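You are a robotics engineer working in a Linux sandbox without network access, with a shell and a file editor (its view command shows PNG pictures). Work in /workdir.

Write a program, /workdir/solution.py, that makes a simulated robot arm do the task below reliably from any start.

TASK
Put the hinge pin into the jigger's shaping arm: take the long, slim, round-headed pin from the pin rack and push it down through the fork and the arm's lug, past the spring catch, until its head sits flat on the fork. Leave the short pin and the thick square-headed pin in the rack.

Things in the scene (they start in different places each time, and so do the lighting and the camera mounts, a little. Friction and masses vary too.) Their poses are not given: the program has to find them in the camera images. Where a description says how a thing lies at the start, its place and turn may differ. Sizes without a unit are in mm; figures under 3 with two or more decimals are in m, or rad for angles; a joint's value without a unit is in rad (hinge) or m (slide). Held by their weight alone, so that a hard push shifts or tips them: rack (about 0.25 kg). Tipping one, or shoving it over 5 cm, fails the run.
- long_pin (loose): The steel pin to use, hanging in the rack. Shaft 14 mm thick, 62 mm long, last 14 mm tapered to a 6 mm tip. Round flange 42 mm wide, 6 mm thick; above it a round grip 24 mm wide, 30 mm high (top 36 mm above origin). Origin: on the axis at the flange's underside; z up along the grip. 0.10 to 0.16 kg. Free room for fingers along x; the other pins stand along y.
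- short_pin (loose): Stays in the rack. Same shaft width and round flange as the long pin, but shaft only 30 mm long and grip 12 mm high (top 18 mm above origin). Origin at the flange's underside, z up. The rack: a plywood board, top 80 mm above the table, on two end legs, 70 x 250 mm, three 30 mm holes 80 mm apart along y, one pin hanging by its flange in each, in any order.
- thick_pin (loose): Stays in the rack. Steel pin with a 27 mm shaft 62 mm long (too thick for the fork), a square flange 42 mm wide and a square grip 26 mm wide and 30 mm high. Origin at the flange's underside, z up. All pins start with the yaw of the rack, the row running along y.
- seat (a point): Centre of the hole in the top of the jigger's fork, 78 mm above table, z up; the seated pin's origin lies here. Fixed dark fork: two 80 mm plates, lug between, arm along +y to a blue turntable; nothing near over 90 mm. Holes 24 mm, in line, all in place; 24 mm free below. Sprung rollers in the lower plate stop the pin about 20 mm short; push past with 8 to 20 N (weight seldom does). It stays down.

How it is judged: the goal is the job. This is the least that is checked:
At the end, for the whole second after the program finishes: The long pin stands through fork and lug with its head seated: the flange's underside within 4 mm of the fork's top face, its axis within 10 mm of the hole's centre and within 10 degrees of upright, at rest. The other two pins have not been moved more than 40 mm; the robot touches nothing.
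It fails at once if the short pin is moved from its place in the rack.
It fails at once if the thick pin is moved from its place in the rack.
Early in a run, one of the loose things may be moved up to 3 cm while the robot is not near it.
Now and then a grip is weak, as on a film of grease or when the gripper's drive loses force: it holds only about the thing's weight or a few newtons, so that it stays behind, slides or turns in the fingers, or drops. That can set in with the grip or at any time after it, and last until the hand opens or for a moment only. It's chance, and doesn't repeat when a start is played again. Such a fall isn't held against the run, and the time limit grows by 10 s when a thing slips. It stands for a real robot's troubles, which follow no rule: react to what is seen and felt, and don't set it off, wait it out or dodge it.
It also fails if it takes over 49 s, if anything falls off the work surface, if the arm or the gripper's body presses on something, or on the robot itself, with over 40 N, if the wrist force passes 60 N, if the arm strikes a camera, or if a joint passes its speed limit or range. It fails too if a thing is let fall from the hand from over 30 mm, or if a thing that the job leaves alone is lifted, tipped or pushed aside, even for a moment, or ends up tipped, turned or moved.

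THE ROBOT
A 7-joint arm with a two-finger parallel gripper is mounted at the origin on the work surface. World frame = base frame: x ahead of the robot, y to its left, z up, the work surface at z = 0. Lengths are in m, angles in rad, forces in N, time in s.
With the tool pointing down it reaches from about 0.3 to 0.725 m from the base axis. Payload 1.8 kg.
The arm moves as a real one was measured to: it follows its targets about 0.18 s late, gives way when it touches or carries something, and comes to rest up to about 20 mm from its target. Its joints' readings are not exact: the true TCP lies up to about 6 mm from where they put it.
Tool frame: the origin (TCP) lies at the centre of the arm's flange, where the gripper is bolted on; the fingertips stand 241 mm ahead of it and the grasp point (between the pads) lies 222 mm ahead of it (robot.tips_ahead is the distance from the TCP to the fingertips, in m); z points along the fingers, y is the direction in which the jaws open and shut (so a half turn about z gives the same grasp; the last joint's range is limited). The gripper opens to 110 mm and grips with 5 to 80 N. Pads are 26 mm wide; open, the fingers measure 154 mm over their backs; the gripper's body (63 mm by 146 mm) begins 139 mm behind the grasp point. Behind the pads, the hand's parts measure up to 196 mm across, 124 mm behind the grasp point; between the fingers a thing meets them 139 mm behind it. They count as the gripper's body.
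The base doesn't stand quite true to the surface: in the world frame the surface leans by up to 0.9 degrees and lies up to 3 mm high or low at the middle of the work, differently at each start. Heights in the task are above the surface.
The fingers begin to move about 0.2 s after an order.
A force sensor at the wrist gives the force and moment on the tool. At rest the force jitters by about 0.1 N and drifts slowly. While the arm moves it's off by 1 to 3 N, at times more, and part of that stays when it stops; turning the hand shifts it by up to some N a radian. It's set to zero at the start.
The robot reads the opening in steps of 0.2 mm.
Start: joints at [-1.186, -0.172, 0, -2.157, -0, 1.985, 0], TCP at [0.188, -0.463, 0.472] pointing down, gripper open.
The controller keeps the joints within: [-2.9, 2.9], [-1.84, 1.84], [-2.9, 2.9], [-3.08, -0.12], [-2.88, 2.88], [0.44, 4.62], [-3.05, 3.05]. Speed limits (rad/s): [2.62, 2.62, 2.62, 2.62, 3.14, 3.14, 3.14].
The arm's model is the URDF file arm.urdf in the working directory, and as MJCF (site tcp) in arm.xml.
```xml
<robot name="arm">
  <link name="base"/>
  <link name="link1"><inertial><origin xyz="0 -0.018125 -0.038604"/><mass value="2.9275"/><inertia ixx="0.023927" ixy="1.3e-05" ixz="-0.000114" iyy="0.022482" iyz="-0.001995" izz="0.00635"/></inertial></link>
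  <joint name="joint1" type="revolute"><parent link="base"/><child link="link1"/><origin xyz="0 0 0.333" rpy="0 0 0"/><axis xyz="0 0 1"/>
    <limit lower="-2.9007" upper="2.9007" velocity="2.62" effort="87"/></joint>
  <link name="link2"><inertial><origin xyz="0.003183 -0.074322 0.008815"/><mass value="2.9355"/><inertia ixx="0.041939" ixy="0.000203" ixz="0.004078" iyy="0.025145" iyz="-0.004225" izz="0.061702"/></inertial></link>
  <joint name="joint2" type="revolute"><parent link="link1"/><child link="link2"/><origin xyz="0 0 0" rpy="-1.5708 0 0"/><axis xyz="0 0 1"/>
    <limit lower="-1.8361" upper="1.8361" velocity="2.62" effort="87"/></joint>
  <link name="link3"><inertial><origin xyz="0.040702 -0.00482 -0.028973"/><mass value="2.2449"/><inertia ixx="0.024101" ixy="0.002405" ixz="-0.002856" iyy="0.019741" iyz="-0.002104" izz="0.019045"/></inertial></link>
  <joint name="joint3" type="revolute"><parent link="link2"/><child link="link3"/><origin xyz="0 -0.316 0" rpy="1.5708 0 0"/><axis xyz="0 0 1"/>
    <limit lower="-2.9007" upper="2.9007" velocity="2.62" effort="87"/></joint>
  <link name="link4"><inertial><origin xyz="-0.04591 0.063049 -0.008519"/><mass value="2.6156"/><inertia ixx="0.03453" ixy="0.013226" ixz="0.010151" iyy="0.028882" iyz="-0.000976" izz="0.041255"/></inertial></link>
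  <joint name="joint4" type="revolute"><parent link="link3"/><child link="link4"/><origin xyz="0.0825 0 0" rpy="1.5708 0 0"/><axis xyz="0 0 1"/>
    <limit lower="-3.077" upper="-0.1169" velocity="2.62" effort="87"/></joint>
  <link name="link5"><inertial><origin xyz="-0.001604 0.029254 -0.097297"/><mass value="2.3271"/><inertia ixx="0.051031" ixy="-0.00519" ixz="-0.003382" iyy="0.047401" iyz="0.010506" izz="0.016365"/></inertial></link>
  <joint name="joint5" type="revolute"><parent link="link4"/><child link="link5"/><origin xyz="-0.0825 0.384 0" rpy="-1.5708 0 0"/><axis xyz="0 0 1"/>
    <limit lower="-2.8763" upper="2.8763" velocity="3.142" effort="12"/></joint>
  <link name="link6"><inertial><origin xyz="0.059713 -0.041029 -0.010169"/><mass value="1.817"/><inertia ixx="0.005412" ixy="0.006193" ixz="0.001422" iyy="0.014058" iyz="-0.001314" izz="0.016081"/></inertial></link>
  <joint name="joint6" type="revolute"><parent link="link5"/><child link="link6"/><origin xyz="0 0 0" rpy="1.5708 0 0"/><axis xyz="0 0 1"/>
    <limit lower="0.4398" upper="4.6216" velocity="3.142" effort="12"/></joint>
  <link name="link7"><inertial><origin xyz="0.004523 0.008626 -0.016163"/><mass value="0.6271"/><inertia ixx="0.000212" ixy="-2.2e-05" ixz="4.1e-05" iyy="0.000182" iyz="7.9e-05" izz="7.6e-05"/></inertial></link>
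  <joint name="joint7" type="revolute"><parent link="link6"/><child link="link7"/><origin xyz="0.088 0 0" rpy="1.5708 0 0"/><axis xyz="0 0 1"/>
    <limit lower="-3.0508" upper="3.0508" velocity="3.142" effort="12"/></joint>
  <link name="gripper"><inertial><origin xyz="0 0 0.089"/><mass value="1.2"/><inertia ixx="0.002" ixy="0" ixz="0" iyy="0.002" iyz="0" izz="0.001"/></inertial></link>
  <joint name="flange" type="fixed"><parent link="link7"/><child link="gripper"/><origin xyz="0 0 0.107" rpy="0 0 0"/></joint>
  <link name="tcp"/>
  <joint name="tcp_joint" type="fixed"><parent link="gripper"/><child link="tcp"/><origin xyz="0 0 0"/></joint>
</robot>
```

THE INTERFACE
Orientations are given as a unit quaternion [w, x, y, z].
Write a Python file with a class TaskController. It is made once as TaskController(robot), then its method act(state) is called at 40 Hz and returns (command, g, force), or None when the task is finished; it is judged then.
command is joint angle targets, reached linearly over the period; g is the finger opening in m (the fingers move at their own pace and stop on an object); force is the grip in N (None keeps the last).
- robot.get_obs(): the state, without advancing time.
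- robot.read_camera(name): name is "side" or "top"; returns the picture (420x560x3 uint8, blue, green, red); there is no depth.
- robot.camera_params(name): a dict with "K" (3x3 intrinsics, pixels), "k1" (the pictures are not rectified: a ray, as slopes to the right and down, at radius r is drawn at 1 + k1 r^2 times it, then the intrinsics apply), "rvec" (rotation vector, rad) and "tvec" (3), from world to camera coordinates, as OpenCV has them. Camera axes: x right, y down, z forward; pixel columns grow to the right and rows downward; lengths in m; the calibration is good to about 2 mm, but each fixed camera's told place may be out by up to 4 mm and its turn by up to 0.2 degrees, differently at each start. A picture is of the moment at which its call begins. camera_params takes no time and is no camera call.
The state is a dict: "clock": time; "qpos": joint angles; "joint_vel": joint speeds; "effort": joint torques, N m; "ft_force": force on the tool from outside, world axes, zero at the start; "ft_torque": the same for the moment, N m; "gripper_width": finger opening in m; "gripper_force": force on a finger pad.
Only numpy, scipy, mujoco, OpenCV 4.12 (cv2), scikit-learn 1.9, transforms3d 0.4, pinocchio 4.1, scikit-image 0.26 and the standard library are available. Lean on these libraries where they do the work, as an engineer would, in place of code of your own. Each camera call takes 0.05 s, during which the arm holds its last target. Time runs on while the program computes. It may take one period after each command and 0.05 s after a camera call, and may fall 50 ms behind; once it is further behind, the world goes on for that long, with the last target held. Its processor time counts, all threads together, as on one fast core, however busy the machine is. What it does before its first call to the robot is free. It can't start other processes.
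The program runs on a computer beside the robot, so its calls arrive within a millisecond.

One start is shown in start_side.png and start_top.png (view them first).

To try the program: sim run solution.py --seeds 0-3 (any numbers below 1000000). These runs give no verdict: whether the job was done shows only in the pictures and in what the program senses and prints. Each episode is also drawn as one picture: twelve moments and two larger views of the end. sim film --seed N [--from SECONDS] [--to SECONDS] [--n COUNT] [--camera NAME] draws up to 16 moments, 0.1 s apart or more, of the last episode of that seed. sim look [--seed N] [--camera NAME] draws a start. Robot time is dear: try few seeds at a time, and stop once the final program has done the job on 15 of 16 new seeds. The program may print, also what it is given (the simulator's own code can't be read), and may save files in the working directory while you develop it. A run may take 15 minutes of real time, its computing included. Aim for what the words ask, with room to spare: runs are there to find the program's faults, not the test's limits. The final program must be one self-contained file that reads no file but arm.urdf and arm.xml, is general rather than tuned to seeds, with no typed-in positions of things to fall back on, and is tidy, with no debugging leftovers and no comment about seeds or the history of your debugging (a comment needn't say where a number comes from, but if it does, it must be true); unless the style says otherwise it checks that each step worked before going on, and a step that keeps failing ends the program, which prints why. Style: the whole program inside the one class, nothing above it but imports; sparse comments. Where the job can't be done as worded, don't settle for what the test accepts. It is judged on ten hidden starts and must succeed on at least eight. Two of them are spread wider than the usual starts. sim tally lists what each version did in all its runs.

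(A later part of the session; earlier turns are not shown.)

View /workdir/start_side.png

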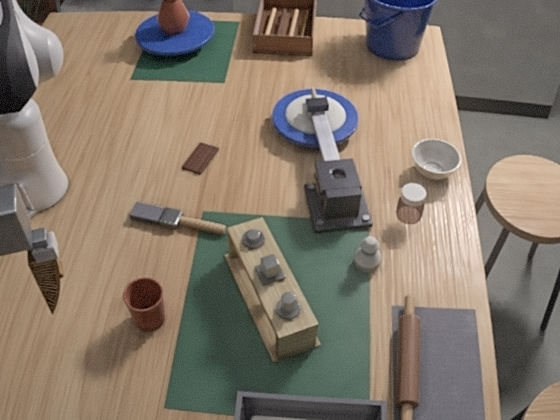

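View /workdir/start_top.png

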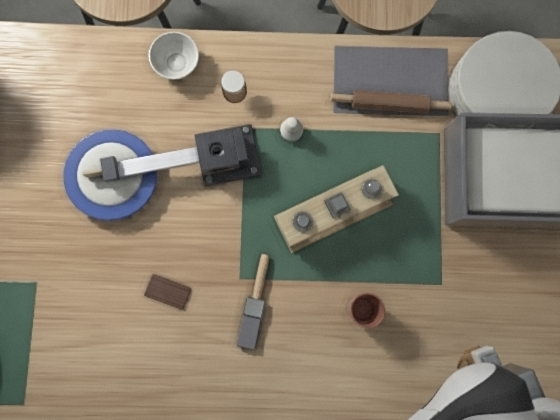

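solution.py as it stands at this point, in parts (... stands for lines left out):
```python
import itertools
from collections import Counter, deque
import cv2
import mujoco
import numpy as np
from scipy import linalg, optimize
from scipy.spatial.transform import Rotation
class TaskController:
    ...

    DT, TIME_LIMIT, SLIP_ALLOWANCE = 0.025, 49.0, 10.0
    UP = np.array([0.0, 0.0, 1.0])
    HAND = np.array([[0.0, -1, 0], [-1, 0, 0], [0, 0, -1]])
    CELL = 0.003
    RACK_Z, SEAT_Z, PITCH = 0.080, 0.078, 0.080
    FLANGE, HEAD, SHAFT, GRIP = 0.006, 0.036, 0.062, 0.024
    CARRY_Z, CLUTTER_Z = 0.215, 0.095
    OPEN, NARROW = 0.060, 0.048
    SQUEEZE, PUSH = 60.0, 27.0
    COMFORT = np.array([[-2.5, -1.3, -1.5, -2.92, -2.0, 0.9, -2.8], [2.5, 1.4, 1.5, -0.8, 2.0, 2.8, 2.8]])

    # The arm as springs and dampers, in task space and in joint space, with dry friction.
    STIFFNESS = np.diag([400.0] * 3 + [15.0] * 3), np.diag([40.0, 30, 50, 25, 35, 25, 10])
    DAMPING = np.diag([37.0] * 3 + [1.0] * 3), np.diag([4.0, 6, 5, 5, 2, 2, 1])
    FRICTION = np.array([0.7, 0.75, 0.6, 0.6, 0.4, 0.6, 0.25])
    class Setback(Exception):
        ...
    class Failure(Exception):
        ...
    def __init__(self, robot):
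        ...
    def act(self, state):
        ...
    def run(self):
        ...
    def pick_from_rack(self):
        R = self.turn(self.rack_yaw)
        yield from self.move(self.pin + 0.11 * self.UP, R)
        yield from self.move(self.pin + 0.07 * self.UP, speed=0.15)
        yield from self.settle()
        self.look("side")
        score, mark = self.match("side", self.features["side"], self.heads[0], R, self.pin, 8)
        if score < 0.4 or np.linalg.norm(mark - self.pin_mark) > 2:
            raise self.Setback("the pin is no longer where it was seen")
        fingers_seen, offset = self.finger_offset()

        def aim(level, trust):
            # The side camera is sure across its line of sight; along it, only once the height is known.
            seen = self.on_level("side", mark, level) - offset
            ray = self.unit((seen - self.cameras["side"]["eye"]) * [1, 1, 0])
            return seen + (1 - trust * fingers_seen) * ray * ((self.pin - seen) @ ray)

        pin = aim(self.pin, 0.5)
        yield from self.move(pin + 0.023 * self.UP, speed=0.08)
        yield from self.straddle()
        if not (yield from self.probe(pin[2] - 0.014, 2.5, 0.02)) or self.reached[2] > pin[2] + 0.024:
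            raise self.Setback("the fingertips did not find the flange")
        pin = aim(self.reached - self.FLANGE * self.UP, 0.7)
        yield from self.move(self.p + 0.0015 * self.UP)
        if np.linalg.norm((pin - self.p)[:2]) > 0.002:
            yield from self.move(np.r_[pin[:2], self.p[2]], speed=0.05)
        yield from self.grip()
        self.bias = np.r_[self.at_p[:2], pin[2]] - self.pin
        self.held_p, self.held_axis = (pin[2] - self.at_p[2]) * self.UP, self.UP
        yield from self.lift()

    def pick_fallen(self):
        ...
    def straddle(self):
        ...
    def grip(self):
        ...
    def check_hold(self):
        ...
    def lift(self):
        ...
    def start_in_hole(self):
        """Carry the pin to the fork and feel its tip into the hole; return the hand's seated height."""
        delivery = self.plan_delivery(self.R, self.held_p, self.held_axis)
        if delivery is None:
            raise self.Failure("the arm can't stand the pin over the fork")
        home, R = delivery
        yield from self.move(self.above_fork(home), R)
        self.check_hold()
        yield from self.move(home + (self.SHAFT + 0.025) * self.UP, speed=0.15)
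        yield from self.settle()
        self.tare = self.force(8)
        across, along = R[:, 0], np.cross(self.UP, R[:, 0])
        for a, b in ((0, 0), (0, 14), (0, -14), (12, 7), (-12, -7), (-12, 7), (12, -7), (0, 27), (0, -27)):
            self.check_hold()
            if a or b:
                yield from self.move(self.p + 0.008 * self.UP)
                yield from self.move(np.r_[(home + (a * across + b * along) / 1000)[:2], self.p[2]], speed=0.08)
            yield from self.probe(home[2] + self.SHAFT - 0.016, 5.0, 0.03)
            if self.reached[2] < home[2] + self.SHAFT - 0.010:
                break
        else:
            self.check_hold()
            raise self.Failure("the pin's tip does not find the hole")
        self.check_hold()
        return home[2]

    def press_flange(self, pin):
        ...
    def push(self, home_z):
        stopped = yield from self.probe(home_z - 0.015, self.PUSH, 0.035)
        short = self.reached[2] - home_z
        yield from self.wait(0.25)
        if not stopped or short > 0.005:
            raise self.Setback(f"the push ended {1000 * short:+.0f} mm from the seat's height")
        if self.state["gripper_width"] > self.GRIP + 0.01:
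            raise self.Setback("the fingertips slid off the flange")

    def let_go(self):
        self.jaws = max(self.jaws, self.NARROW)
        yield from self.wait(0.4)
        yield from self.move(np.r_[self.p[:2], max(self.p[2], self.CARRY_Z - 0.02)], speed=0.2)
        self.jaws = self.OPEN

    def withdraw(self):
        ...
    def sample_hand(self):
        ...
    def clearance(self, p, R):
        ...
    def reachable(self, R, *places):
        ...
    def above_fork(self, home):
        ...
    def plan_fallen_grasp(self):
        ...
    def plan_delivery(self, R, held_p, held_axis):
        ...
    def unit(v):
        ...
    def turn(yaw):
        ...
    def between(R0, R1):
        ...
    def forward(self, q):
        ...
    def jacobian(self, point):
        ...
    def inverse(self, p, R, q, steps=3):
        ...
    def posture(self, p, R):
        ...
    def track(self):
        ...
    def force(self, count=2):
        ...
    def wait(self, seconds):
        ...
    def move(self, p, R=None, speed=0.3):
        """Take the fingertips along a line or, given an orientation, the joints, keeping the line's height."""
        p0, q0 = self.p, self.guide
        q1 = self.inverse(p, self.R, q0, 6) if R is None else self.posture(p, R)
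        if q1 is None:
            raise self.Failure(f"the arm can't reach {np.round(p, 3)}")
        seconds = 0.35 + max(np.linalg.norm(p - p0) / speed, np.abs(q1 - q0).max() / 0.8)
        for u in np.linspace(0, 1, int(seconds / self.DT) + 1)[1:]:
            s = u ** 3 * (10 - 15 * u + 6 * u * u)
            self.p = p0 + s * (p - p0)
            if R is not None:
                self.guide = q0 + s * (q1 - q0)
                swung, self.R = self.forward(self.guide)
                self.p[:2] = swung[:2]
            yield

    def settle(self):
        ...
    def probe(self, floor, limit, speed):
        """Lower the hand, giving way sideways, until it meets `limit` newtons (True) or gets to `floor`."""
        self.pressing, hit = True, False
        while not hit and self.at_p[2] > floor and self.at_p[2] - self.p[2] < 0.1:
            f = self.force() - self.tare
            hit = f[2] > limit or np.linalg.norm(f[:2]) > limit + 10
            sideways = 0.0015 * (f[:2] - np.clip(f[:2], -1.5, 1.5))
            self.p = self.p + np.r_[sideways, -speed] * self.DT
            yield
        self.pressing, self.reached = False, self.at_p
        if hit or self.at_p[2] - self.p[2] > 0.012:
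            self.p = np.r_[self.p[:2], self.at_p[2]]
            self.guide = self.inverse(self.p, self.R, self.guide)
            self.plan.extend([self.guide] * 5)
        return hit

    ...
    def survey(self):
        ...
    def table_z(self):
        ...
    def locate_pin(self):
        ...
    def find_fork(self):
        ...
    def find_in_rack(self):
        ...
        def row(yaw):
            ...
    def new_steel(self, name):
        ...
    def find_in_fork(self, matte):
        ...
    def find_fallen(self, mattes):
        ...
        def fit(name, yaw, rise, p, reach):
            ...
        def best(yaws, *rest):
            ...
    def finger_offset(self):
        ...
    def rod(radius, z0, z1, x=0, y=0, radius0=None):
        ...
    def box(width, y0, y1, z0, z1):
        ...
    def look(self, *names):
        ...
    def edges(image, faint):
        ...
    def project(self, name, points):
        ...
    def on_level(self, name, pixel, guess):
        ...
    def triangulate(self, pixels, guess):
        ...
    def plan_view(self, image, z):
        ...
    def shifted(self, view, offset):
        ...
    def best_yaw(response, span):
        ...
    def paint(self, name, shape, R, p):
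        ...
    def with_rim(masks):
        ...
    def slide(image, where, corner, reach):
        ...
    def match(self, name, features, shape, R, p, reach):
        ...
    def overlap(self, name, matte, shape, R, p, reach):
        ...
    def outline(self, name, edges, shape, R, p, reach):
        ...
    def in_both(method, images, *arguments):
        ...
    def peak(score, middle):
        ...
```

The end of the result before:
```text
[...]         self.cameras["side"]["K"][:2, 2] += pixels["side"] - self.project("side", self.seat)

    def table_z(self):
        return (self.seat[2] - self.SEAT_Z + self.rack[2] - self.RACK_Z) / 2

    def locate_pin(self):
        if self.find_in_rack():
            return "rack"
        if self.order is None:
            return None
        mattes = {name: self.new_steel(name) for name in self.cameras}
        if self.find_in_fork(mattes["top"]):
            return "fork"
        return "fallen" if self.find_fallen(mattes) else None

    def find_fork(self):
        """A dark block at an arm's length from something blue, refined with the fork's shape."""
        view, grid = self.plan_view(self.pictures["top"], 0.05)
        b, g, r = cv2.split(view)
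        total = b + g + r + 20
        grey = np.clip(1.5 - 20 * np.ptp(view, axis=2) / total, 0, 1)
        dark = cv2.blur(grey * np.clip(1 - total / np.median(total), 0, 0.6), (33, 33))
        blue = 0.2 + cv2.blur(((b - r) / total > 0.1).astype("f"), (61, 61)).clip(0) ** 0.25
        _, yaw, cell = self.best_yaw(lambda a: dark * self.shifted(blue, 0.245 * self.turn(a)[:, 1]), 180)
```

```bash
cd /workdir; python3 - <<'E'
s=open('solution.py').read()
def rep(a,b):
    global s
    assert a in s,a
    s=s.replace(a,b)
rep("CARRY_Z, CLUTTER_Z = 0.215,","CARRY_Z, CLUTTER_Z = 0.228,")
rep("pin + 0.023 * self.UP","pin + 0.028 * self.UP")
rep("pin[2] - 0.014, 2.5, 0.02)) or self.reached[2] > pin[2] + 0.024","pin[2] - 0.012, 2.5, 0.02)) or self.reached[2] > pin[2] + 0.026")
rep("(self.SHAFT + 0.025) * self.UP","(self.SHAFT + 0.03) * self.UP")
rep("self.CARRY_Z - 0.02)], speed=0.2)","self.CARRY_Z - 0.03)], speed=0.2)")
rep("self.pressing, hit = True, False","self.pressing, hit, rate = True, False, 0.0")
rep("            self.p = self.p + np.r_[sideways, -speed] * self.DT","            rate = min(speed, rate + 0.2 * self.DT)\n            self.p = self.p + np.r_[sideways, -rate] * self.DT")
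rep('"""Take the fingertips along a line or, given an orientation, the joints, keeping the line\'s height."""','"""Move in a straight line; to a new orientation, swing the joints but keep the line\'s height."""')
open('solution.py','w').write(s)
E
cat > stale.py <<'E'

_B2=TaskController
class TaskController(_B2):
    n=0
    def pick_from_rack(s):
        s.n+=1
        if s.n==1:
            s.pin=s.pin+[.012,.024,0]; s.pin_mark=s.project('side',s.pin)
        yield from super().pick_from_rack()
    def lift(s):
        if s.n==2:
            s.jaws=.029; yield from s.wait(.3); yield from s.move(s.p+[0,0,.04]); s.jaws=0.
        yield from super().lift()
E
cat solution.py harness.py stale.py > dev.py; sim run dev.py --seeds 26; OMP_NUM_THREADS=1 python3 t12.py solution
```

```text
seed 26: ran (41.43 s, 0.82 s of it while the program computed)
  peaks (forces smoothed over 0.04 s; joint_speed as a share of its limit): {'wrist_N': 26.78, 'joint_speed': 0.43}
  printed:
    log 0.3885
      0.0 at rack pin=[ 567.4 -316.7   75.1] seat=[549.  132.9  76.5]
    Setback: the pin is no longer where it was seen
      7.1 at rack pin=[ 567.5 -316.7   75. ] seat=[549.  132.9  76.5]
     10.2 fingers seen=True off=[-4.9 -0.1  0. ]
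     12.8 probe hit=True above_floor=24.8 drift=[ 0. -0.]
     14.8 lift bias=[ 9.1 -2.   6.8] held=[-0.  -0.  -8.4] w=29.
    Setback: the pin slipped out of the fingers
     18.8 at rack pin=[ 567.3 -316.7   75.2] seat=[549.  132.9  76.5]
     21.9 fingers seen=True off=[-4.9  0.1  0. ]
     24.6 probe hit=True above_floor=24.7 drift=[0.1 0. ]
     26.5 WEAK f=41.6 z=90.
     26.7 lift bias=[ 8.6 -2.7  6.7] held=[-0.  -0.  -8.1] w=18.2
     32.3 probe hit=False above_floor=-0.1 drift=[-0.1 -0. ]
     35.0 probe hit=True above_floor=7.7 drift=[-1.   0.2]
     39.8 at fork pin=[-1.  -4.2 10. ] seat=[549.  132.9  76.5]
    The pin is seated.
seed 26 drawn, picture: /workdir/pics/film_80_26.png
1 run
9 0 the arm can't reach [ 0.697 -0.342  0.19 ]
51 0 the arm can't reach [ 0.645 -0.452  0.19 ]
0 78 ['v', 'q4', 't', 'e', 'low', 'r'] max [ 1.3638 -0.9744 12.2     0.      0.19    0.4999] min [ 1.0943 -2.157   8.675   0.      0.19    0.3769] [1.3534 1.3549 1.3566 1.3591 1.3624 1.3638] [0.19 0.19 0.19 0.19 0.19 0.19 0.19 0.19]
1 88 ['v', 'q4', 't', 'e', 'low', 'r'] max [ 1.8917 -0.805  15.3     0.      0.1868  0.4999] min [ 1.1837 -2.157  10.75    0.      0.18    0.3201] [1.4227 1.45   1.4539 1.4709 1.4792 1.8917] [0.18   0.1802 0.1802 0.1803 0.1803 0.1803 0.1803 0.1804]
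```

```bash
cd /workdir; sed -i 's/self.probe(home_z - 0.015, self.PUSH/self.probe(home_z - 0.022, self.PUSH/' solution.py; sim run solution.py --seeds 200-207
```

```text
seed 200: ran (21.32 s, 0.65 s of it while the program computed)
  peaks (forces smoothed over 0.04 s; joint_speed as a share of its limit): {'wrist_N': 27.07, 'joint_speed': 0.42}
  printed:
    The pin is seated.
seed 201: ran (20.72 s, 0.64 s of it while the program computed)
  peaks (forces smoothed over 0.04 s; joint_speed as a share of its limit): {'wrist_N': 26.87, 'joint_speed': 0.42}
  printed:
    The pin is seated.
seed 202: ran (19.97 s, 0.57 s of it while the program computed)
  peaks (forces smoothed over 0.04 s; joint_speed as a share of its limit): {'wrist_N': 27.82, 'joint_speed': 0.42}
  printed:
    The pin is seated.
seed 203: ran (21.37 s, 0.62 s of it while the program computed)
  peaks (forces smoothed over 0.04 s; joint_speed as a share of its limit): {'wrist_N': 27.34, 'joint_speed': 0.48}
  printed:
    The pin is seated.
seed 204: ran (21.99 s, 0.57 s of it while the program computed)
  peaks (forces smoothed over 0.04 s; joint_speed as a share of its limit): {'wrist_N': 27.94, 'joint_speed': 0.43}
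  printed:
    The pin is seated.
seed 205: ran (20.97 s, 0.6 s of it while the program computed)
  peaks (forces smoothed over 0.04 s; joint_speed as a share of its limit): {'wrist_N': 27.09, 'joint_speed': 0.42}
  printed:
    The pin is seated.
seed 206: ran (21.49 s, 0.57 s of it while the program computed)
  peaks (forces smoothed over 0.04 s; joint_speed as a share of its limit): {'wrist_N': 27.55, 'joint_speed': 0.42}
  printed:
    The pin is seated.
seed 207: ran (20.61 s, 0.58 s of it while the program computed)
  peaks (forces smoothed over 0.04 s; joint_speed as a share of its limit): {'wrist_N': 26.89, 'joint_speed': 0.42}
  printed:
    The pin is seated.
seed 200 drawn, picture: /workdir/pics/film_88_200.png
seed 201 drawn, picture: /workdir/pics/film_88_201.png
seed 202 drawn, picture: /workdir/pics/film_88_202.png
seed 203 drawn, picture: /workdir/pics/film_88_203.png
seed 204 drawn, picture: /workdir/pics/film_88_204.png
seed 205 drawn, picture: /workdir/pics/film_88_205.png
seed 206 drawn, picture: /workdir/pics/film_88_206.png
seed 207 drawn, picture: /workdir/pics/film_88_207.png
8 run
```

```bash
cd /workdir; sim run solution.py --seeds 208-215 | grep -v drawn; cat > ends.py <<'E'
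import cv2,glob,numpy as np
for name,rng in (('a',range(200,208)),('b',range(208,216))):
    o=[]
    for k in rng:
        im=cv2.imread(sorted(glob.glob('pics/film_*_%d.png'%k))[-1])[675:]
        r=np.hstack([cv2.resize(im[100:360,90:480],None,fx=1.5,fy=1.5,interpolation=cv2.INTER_CUBIC),cv2.resize(im[90:350,760:1010],None,fx=1.5,fy=1.5,interpolation=cv2.INTER_CUBIC)])
        cv2.putText(r,str(k),(5,20),0,.7,(0,0,255),2);o.append(r)
    cv2.imwrite('pics/ends_%s.png'%name,np.vstack([np.hstack(o[i:i+2]) for i in range(0,8,2)]))
E
python3 ends.py
```

View /workdir/pics/ends_a.png

View /workdir/pics/ends_b.png

```text
seed 208: ran (19.81 s, 0.58 s of it while the program computed)
  peaks (forces smoothed over 0.04 s; joint_speed as a share of its limit): {'wrist_N': 27.88, 'joint_speed': 0.46}
  printed:
    The pin is seated.
seed 209: ran (20.68 s, 0.66 s of it while the program computed)
  peaks (forces smoothed over 0.04 s; joint_speed as a share of its limit): {'wrist_N': 27.62, 'joint_speed': 0.45}
  printed:
    The pin is seated.
seed 210: ran (20.89 s, 0.52 s of it while the program computed)
  peaks (forces smoothed over 0.04 s; joint_speed as a share of its limit): {'wrist_N': 26.9, 'joint_speed': 0.45}
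  printed:
    The pin is seated.
seed 211: ran (20.8 s, 0.57 s of it while the program computed)
  peaks (forces smoothed over 0.04 s; joint_speed as a share of its limit): {'wrist_N': 27.53, 'joint_speed': 0.42}
  printed:
    The pin is seated.
seed 212: ran (20.41 s, 0.53 s of it while the program computed)
  peaks (forces smoothed over 0.04 s; joint_speed as a share of its limit): {'wrist_N': 26.85, 'joint_speed': 0.48}
  printed:
    The pin is seated.
seed 213: ran (20.13 s, 0.53 s of it while the program computed)
  peaks (forces smoothed over 0.04 s; joint_speed as a share of its limit): {'wrist_N': 27.38, 'joint_speed': 0.41}
  printed:
    The pin is seated.
seed 214: ran (21.22 s, 0.57 s of it while the program computed)
  peaks (forces smoothed over 0.04 s; joint_speed as a share of its limit): {'wrist_N': 25.79, 'joint_speed': 0.42}
  printed:
    The pin is seated.
seed 215: ran (32.72 s, 0.7 s of it while the program computed)
  peaks (forces smoothed over 0.04 s; joint_speed as a share of its limit): {'wrist_N': 27.71, 'joint_speed': 0.42}
  printed:
    Setback: the pin slipped out of the fingers
    The pin is seated.
8 run
```

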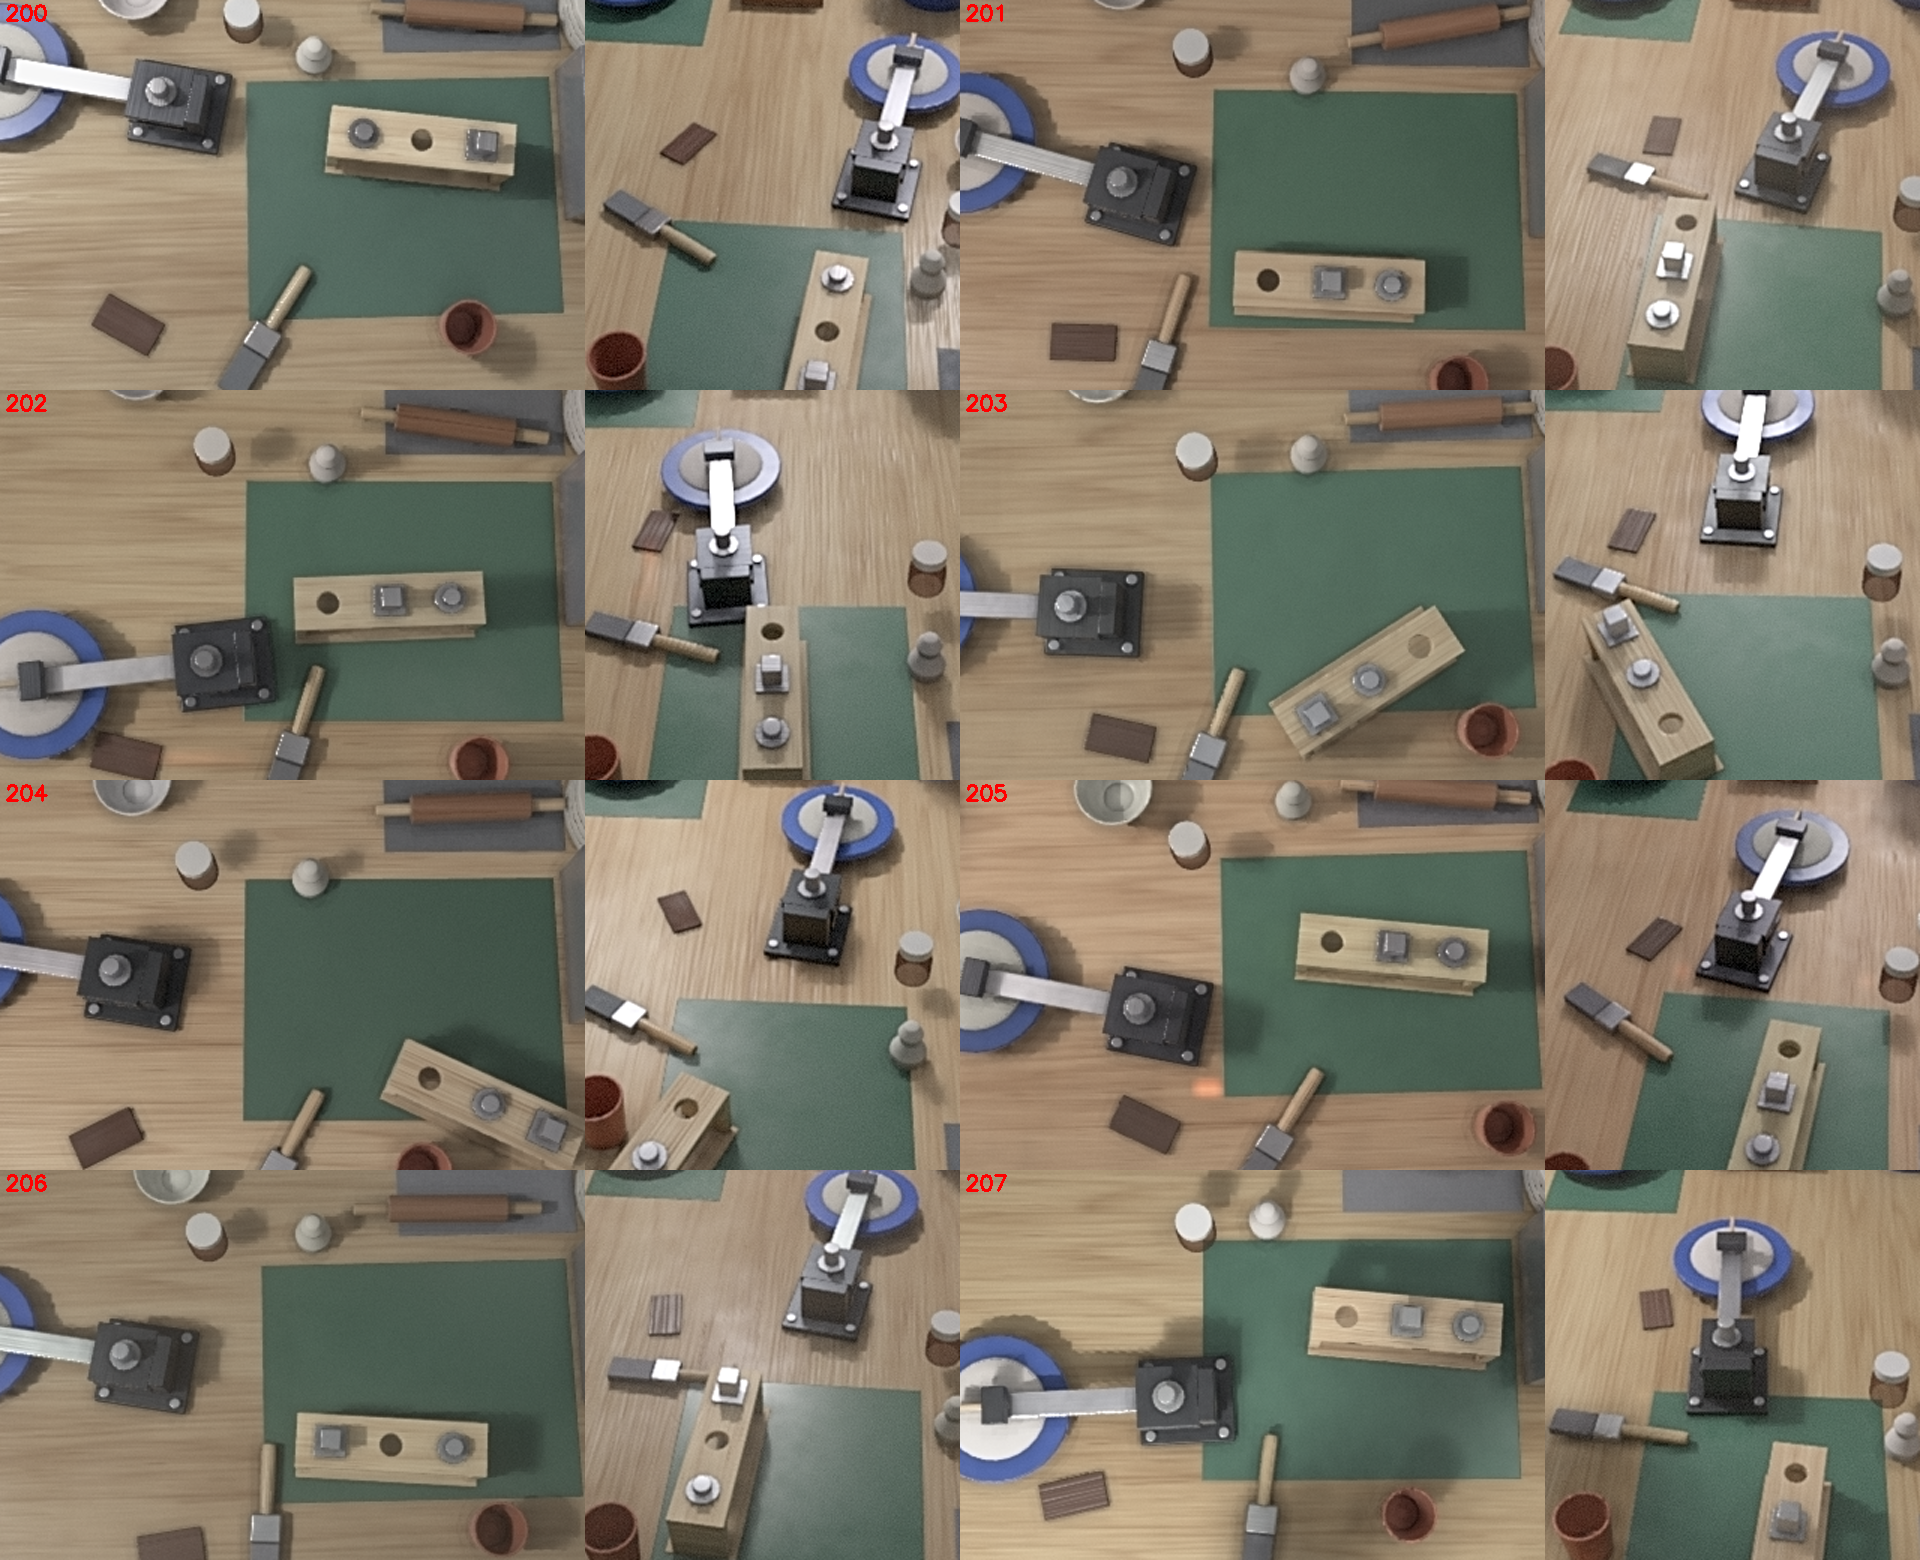

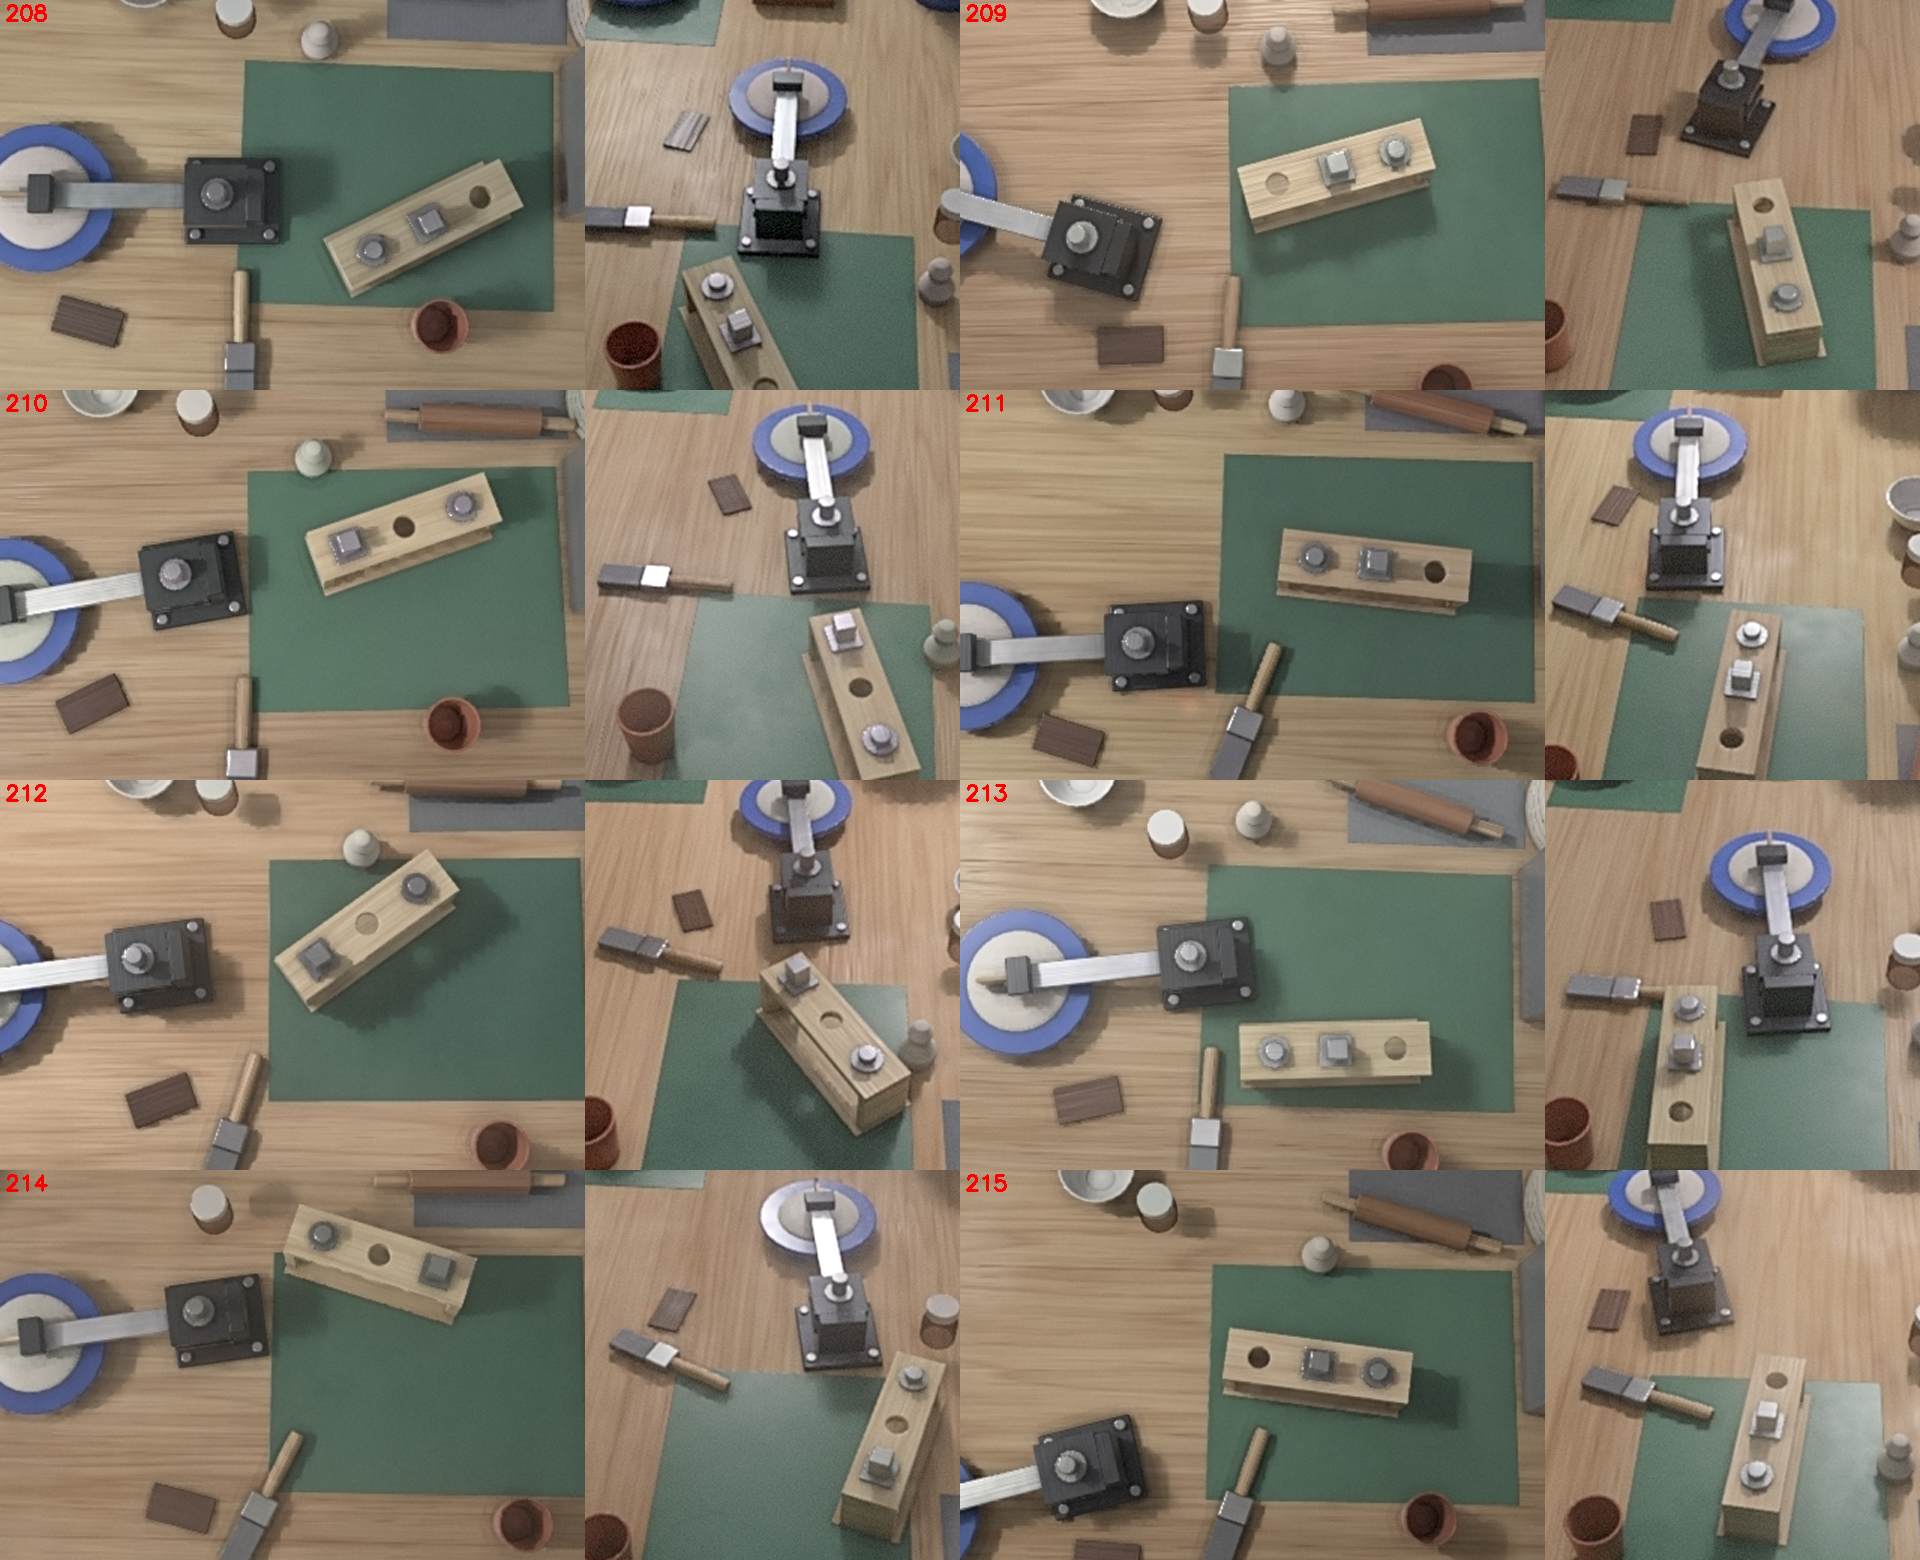

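```bash
cd /workdir; sim film --seed 215 --from 6 --to 21 --n 16; sim tally | tail -30; mkdir -p dev && mv data logs probe.pkl try.txt $(ls *.py | grep -v '^solution.py$') dev/; rm -rf __pycache__; ls; wc -l solution.py; grep -n -i "seed\|debug\|note(" solution.py
```

View /workdir/pics/part_0_215.png

```text
picture: /workdir/pics/part_1_215.png
version 1, grab.py: 12 runs, on seeds 0-11; peak wrist force 0 N, highest fall 0 mm, largest shift of a thing to be left alone 0 mm
version 2, probe.py: 1 runs, on seeds 0; peak wrist force 17 N, highest fall 0 mm, largest shift of a thing to be left alone 0 mm
version 3, dev.py: 2 runs, on seeds 0-1; peak wrist force 27 N, highest fall 32 mm, largest shift of a thing to be left alone 11 mm
version 4, dev.py: 4 runs, on seeds 1-4; peak wrist force 28 N, highest fall 0 mm, largest shift of a thing to be left alone 0 mm
version 5, dev.py: 6 runs, on seeds 5-10; peak wrist force 6 N, highest fall 117 mm, largest shift of a thing to be left alone 1 mm
version 6, dev.py: 7 runs, on seeds 1,11-16; peak wrist force 29 N, highest fall 0 mm, largest shift of a thing to be left alone 2 mm
version 7, dev.py: 6 runs, on seeds 17-22; peak wrist force 38 N, highest fall 102 mm, largest shift of a thing to be left alone 585 mm
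version 8, dev.py: 4 runs, on seeds 19,22-24; peak wrist force 31 N, highest fall 117 mm, largest shift of a thing to be left alone 20 mm
version 9, dev2.py: 1 runs, on seeds 25; peak wrist force 28 N, highest fall 12 mm, largest shift of a thing to be left alone 0 mm
version 10, grab.py: 36 runs, on seeds 100-135; peak wrist force 0 N, highest fall 0 mm, largest shift of a thing to be left alone 0 mm
version 11, dev.py: 1 runs, on seeds 26; peak wrist force 27 N, highest fall 0 mm, largest shift of a thing to be left alone 0 mm
version 12, solution.py as it stands: 16 runs, on seeds 200-215; peak wrist force 28 N, highest fall 0 mm, largest shift of a thing to be left alone 0 mm
arm.urdf
arm.xml
dev
pics
solution.py
start_side.png
start_top.png
722 solution.py
```

```text
The path /workdir/pics/part_0_215.png does not exist. Please provide a valid path.
```

View /workdir/pics/part_1_215.png

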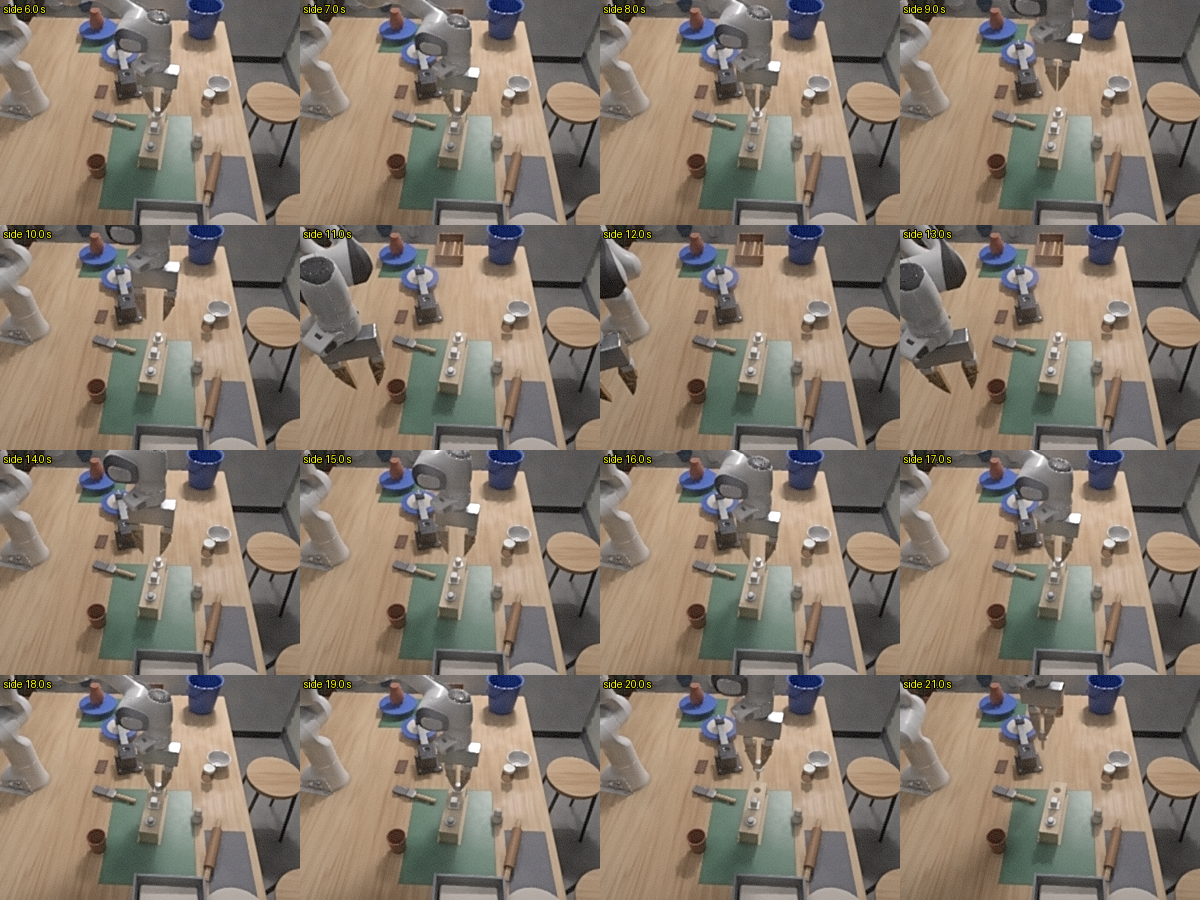

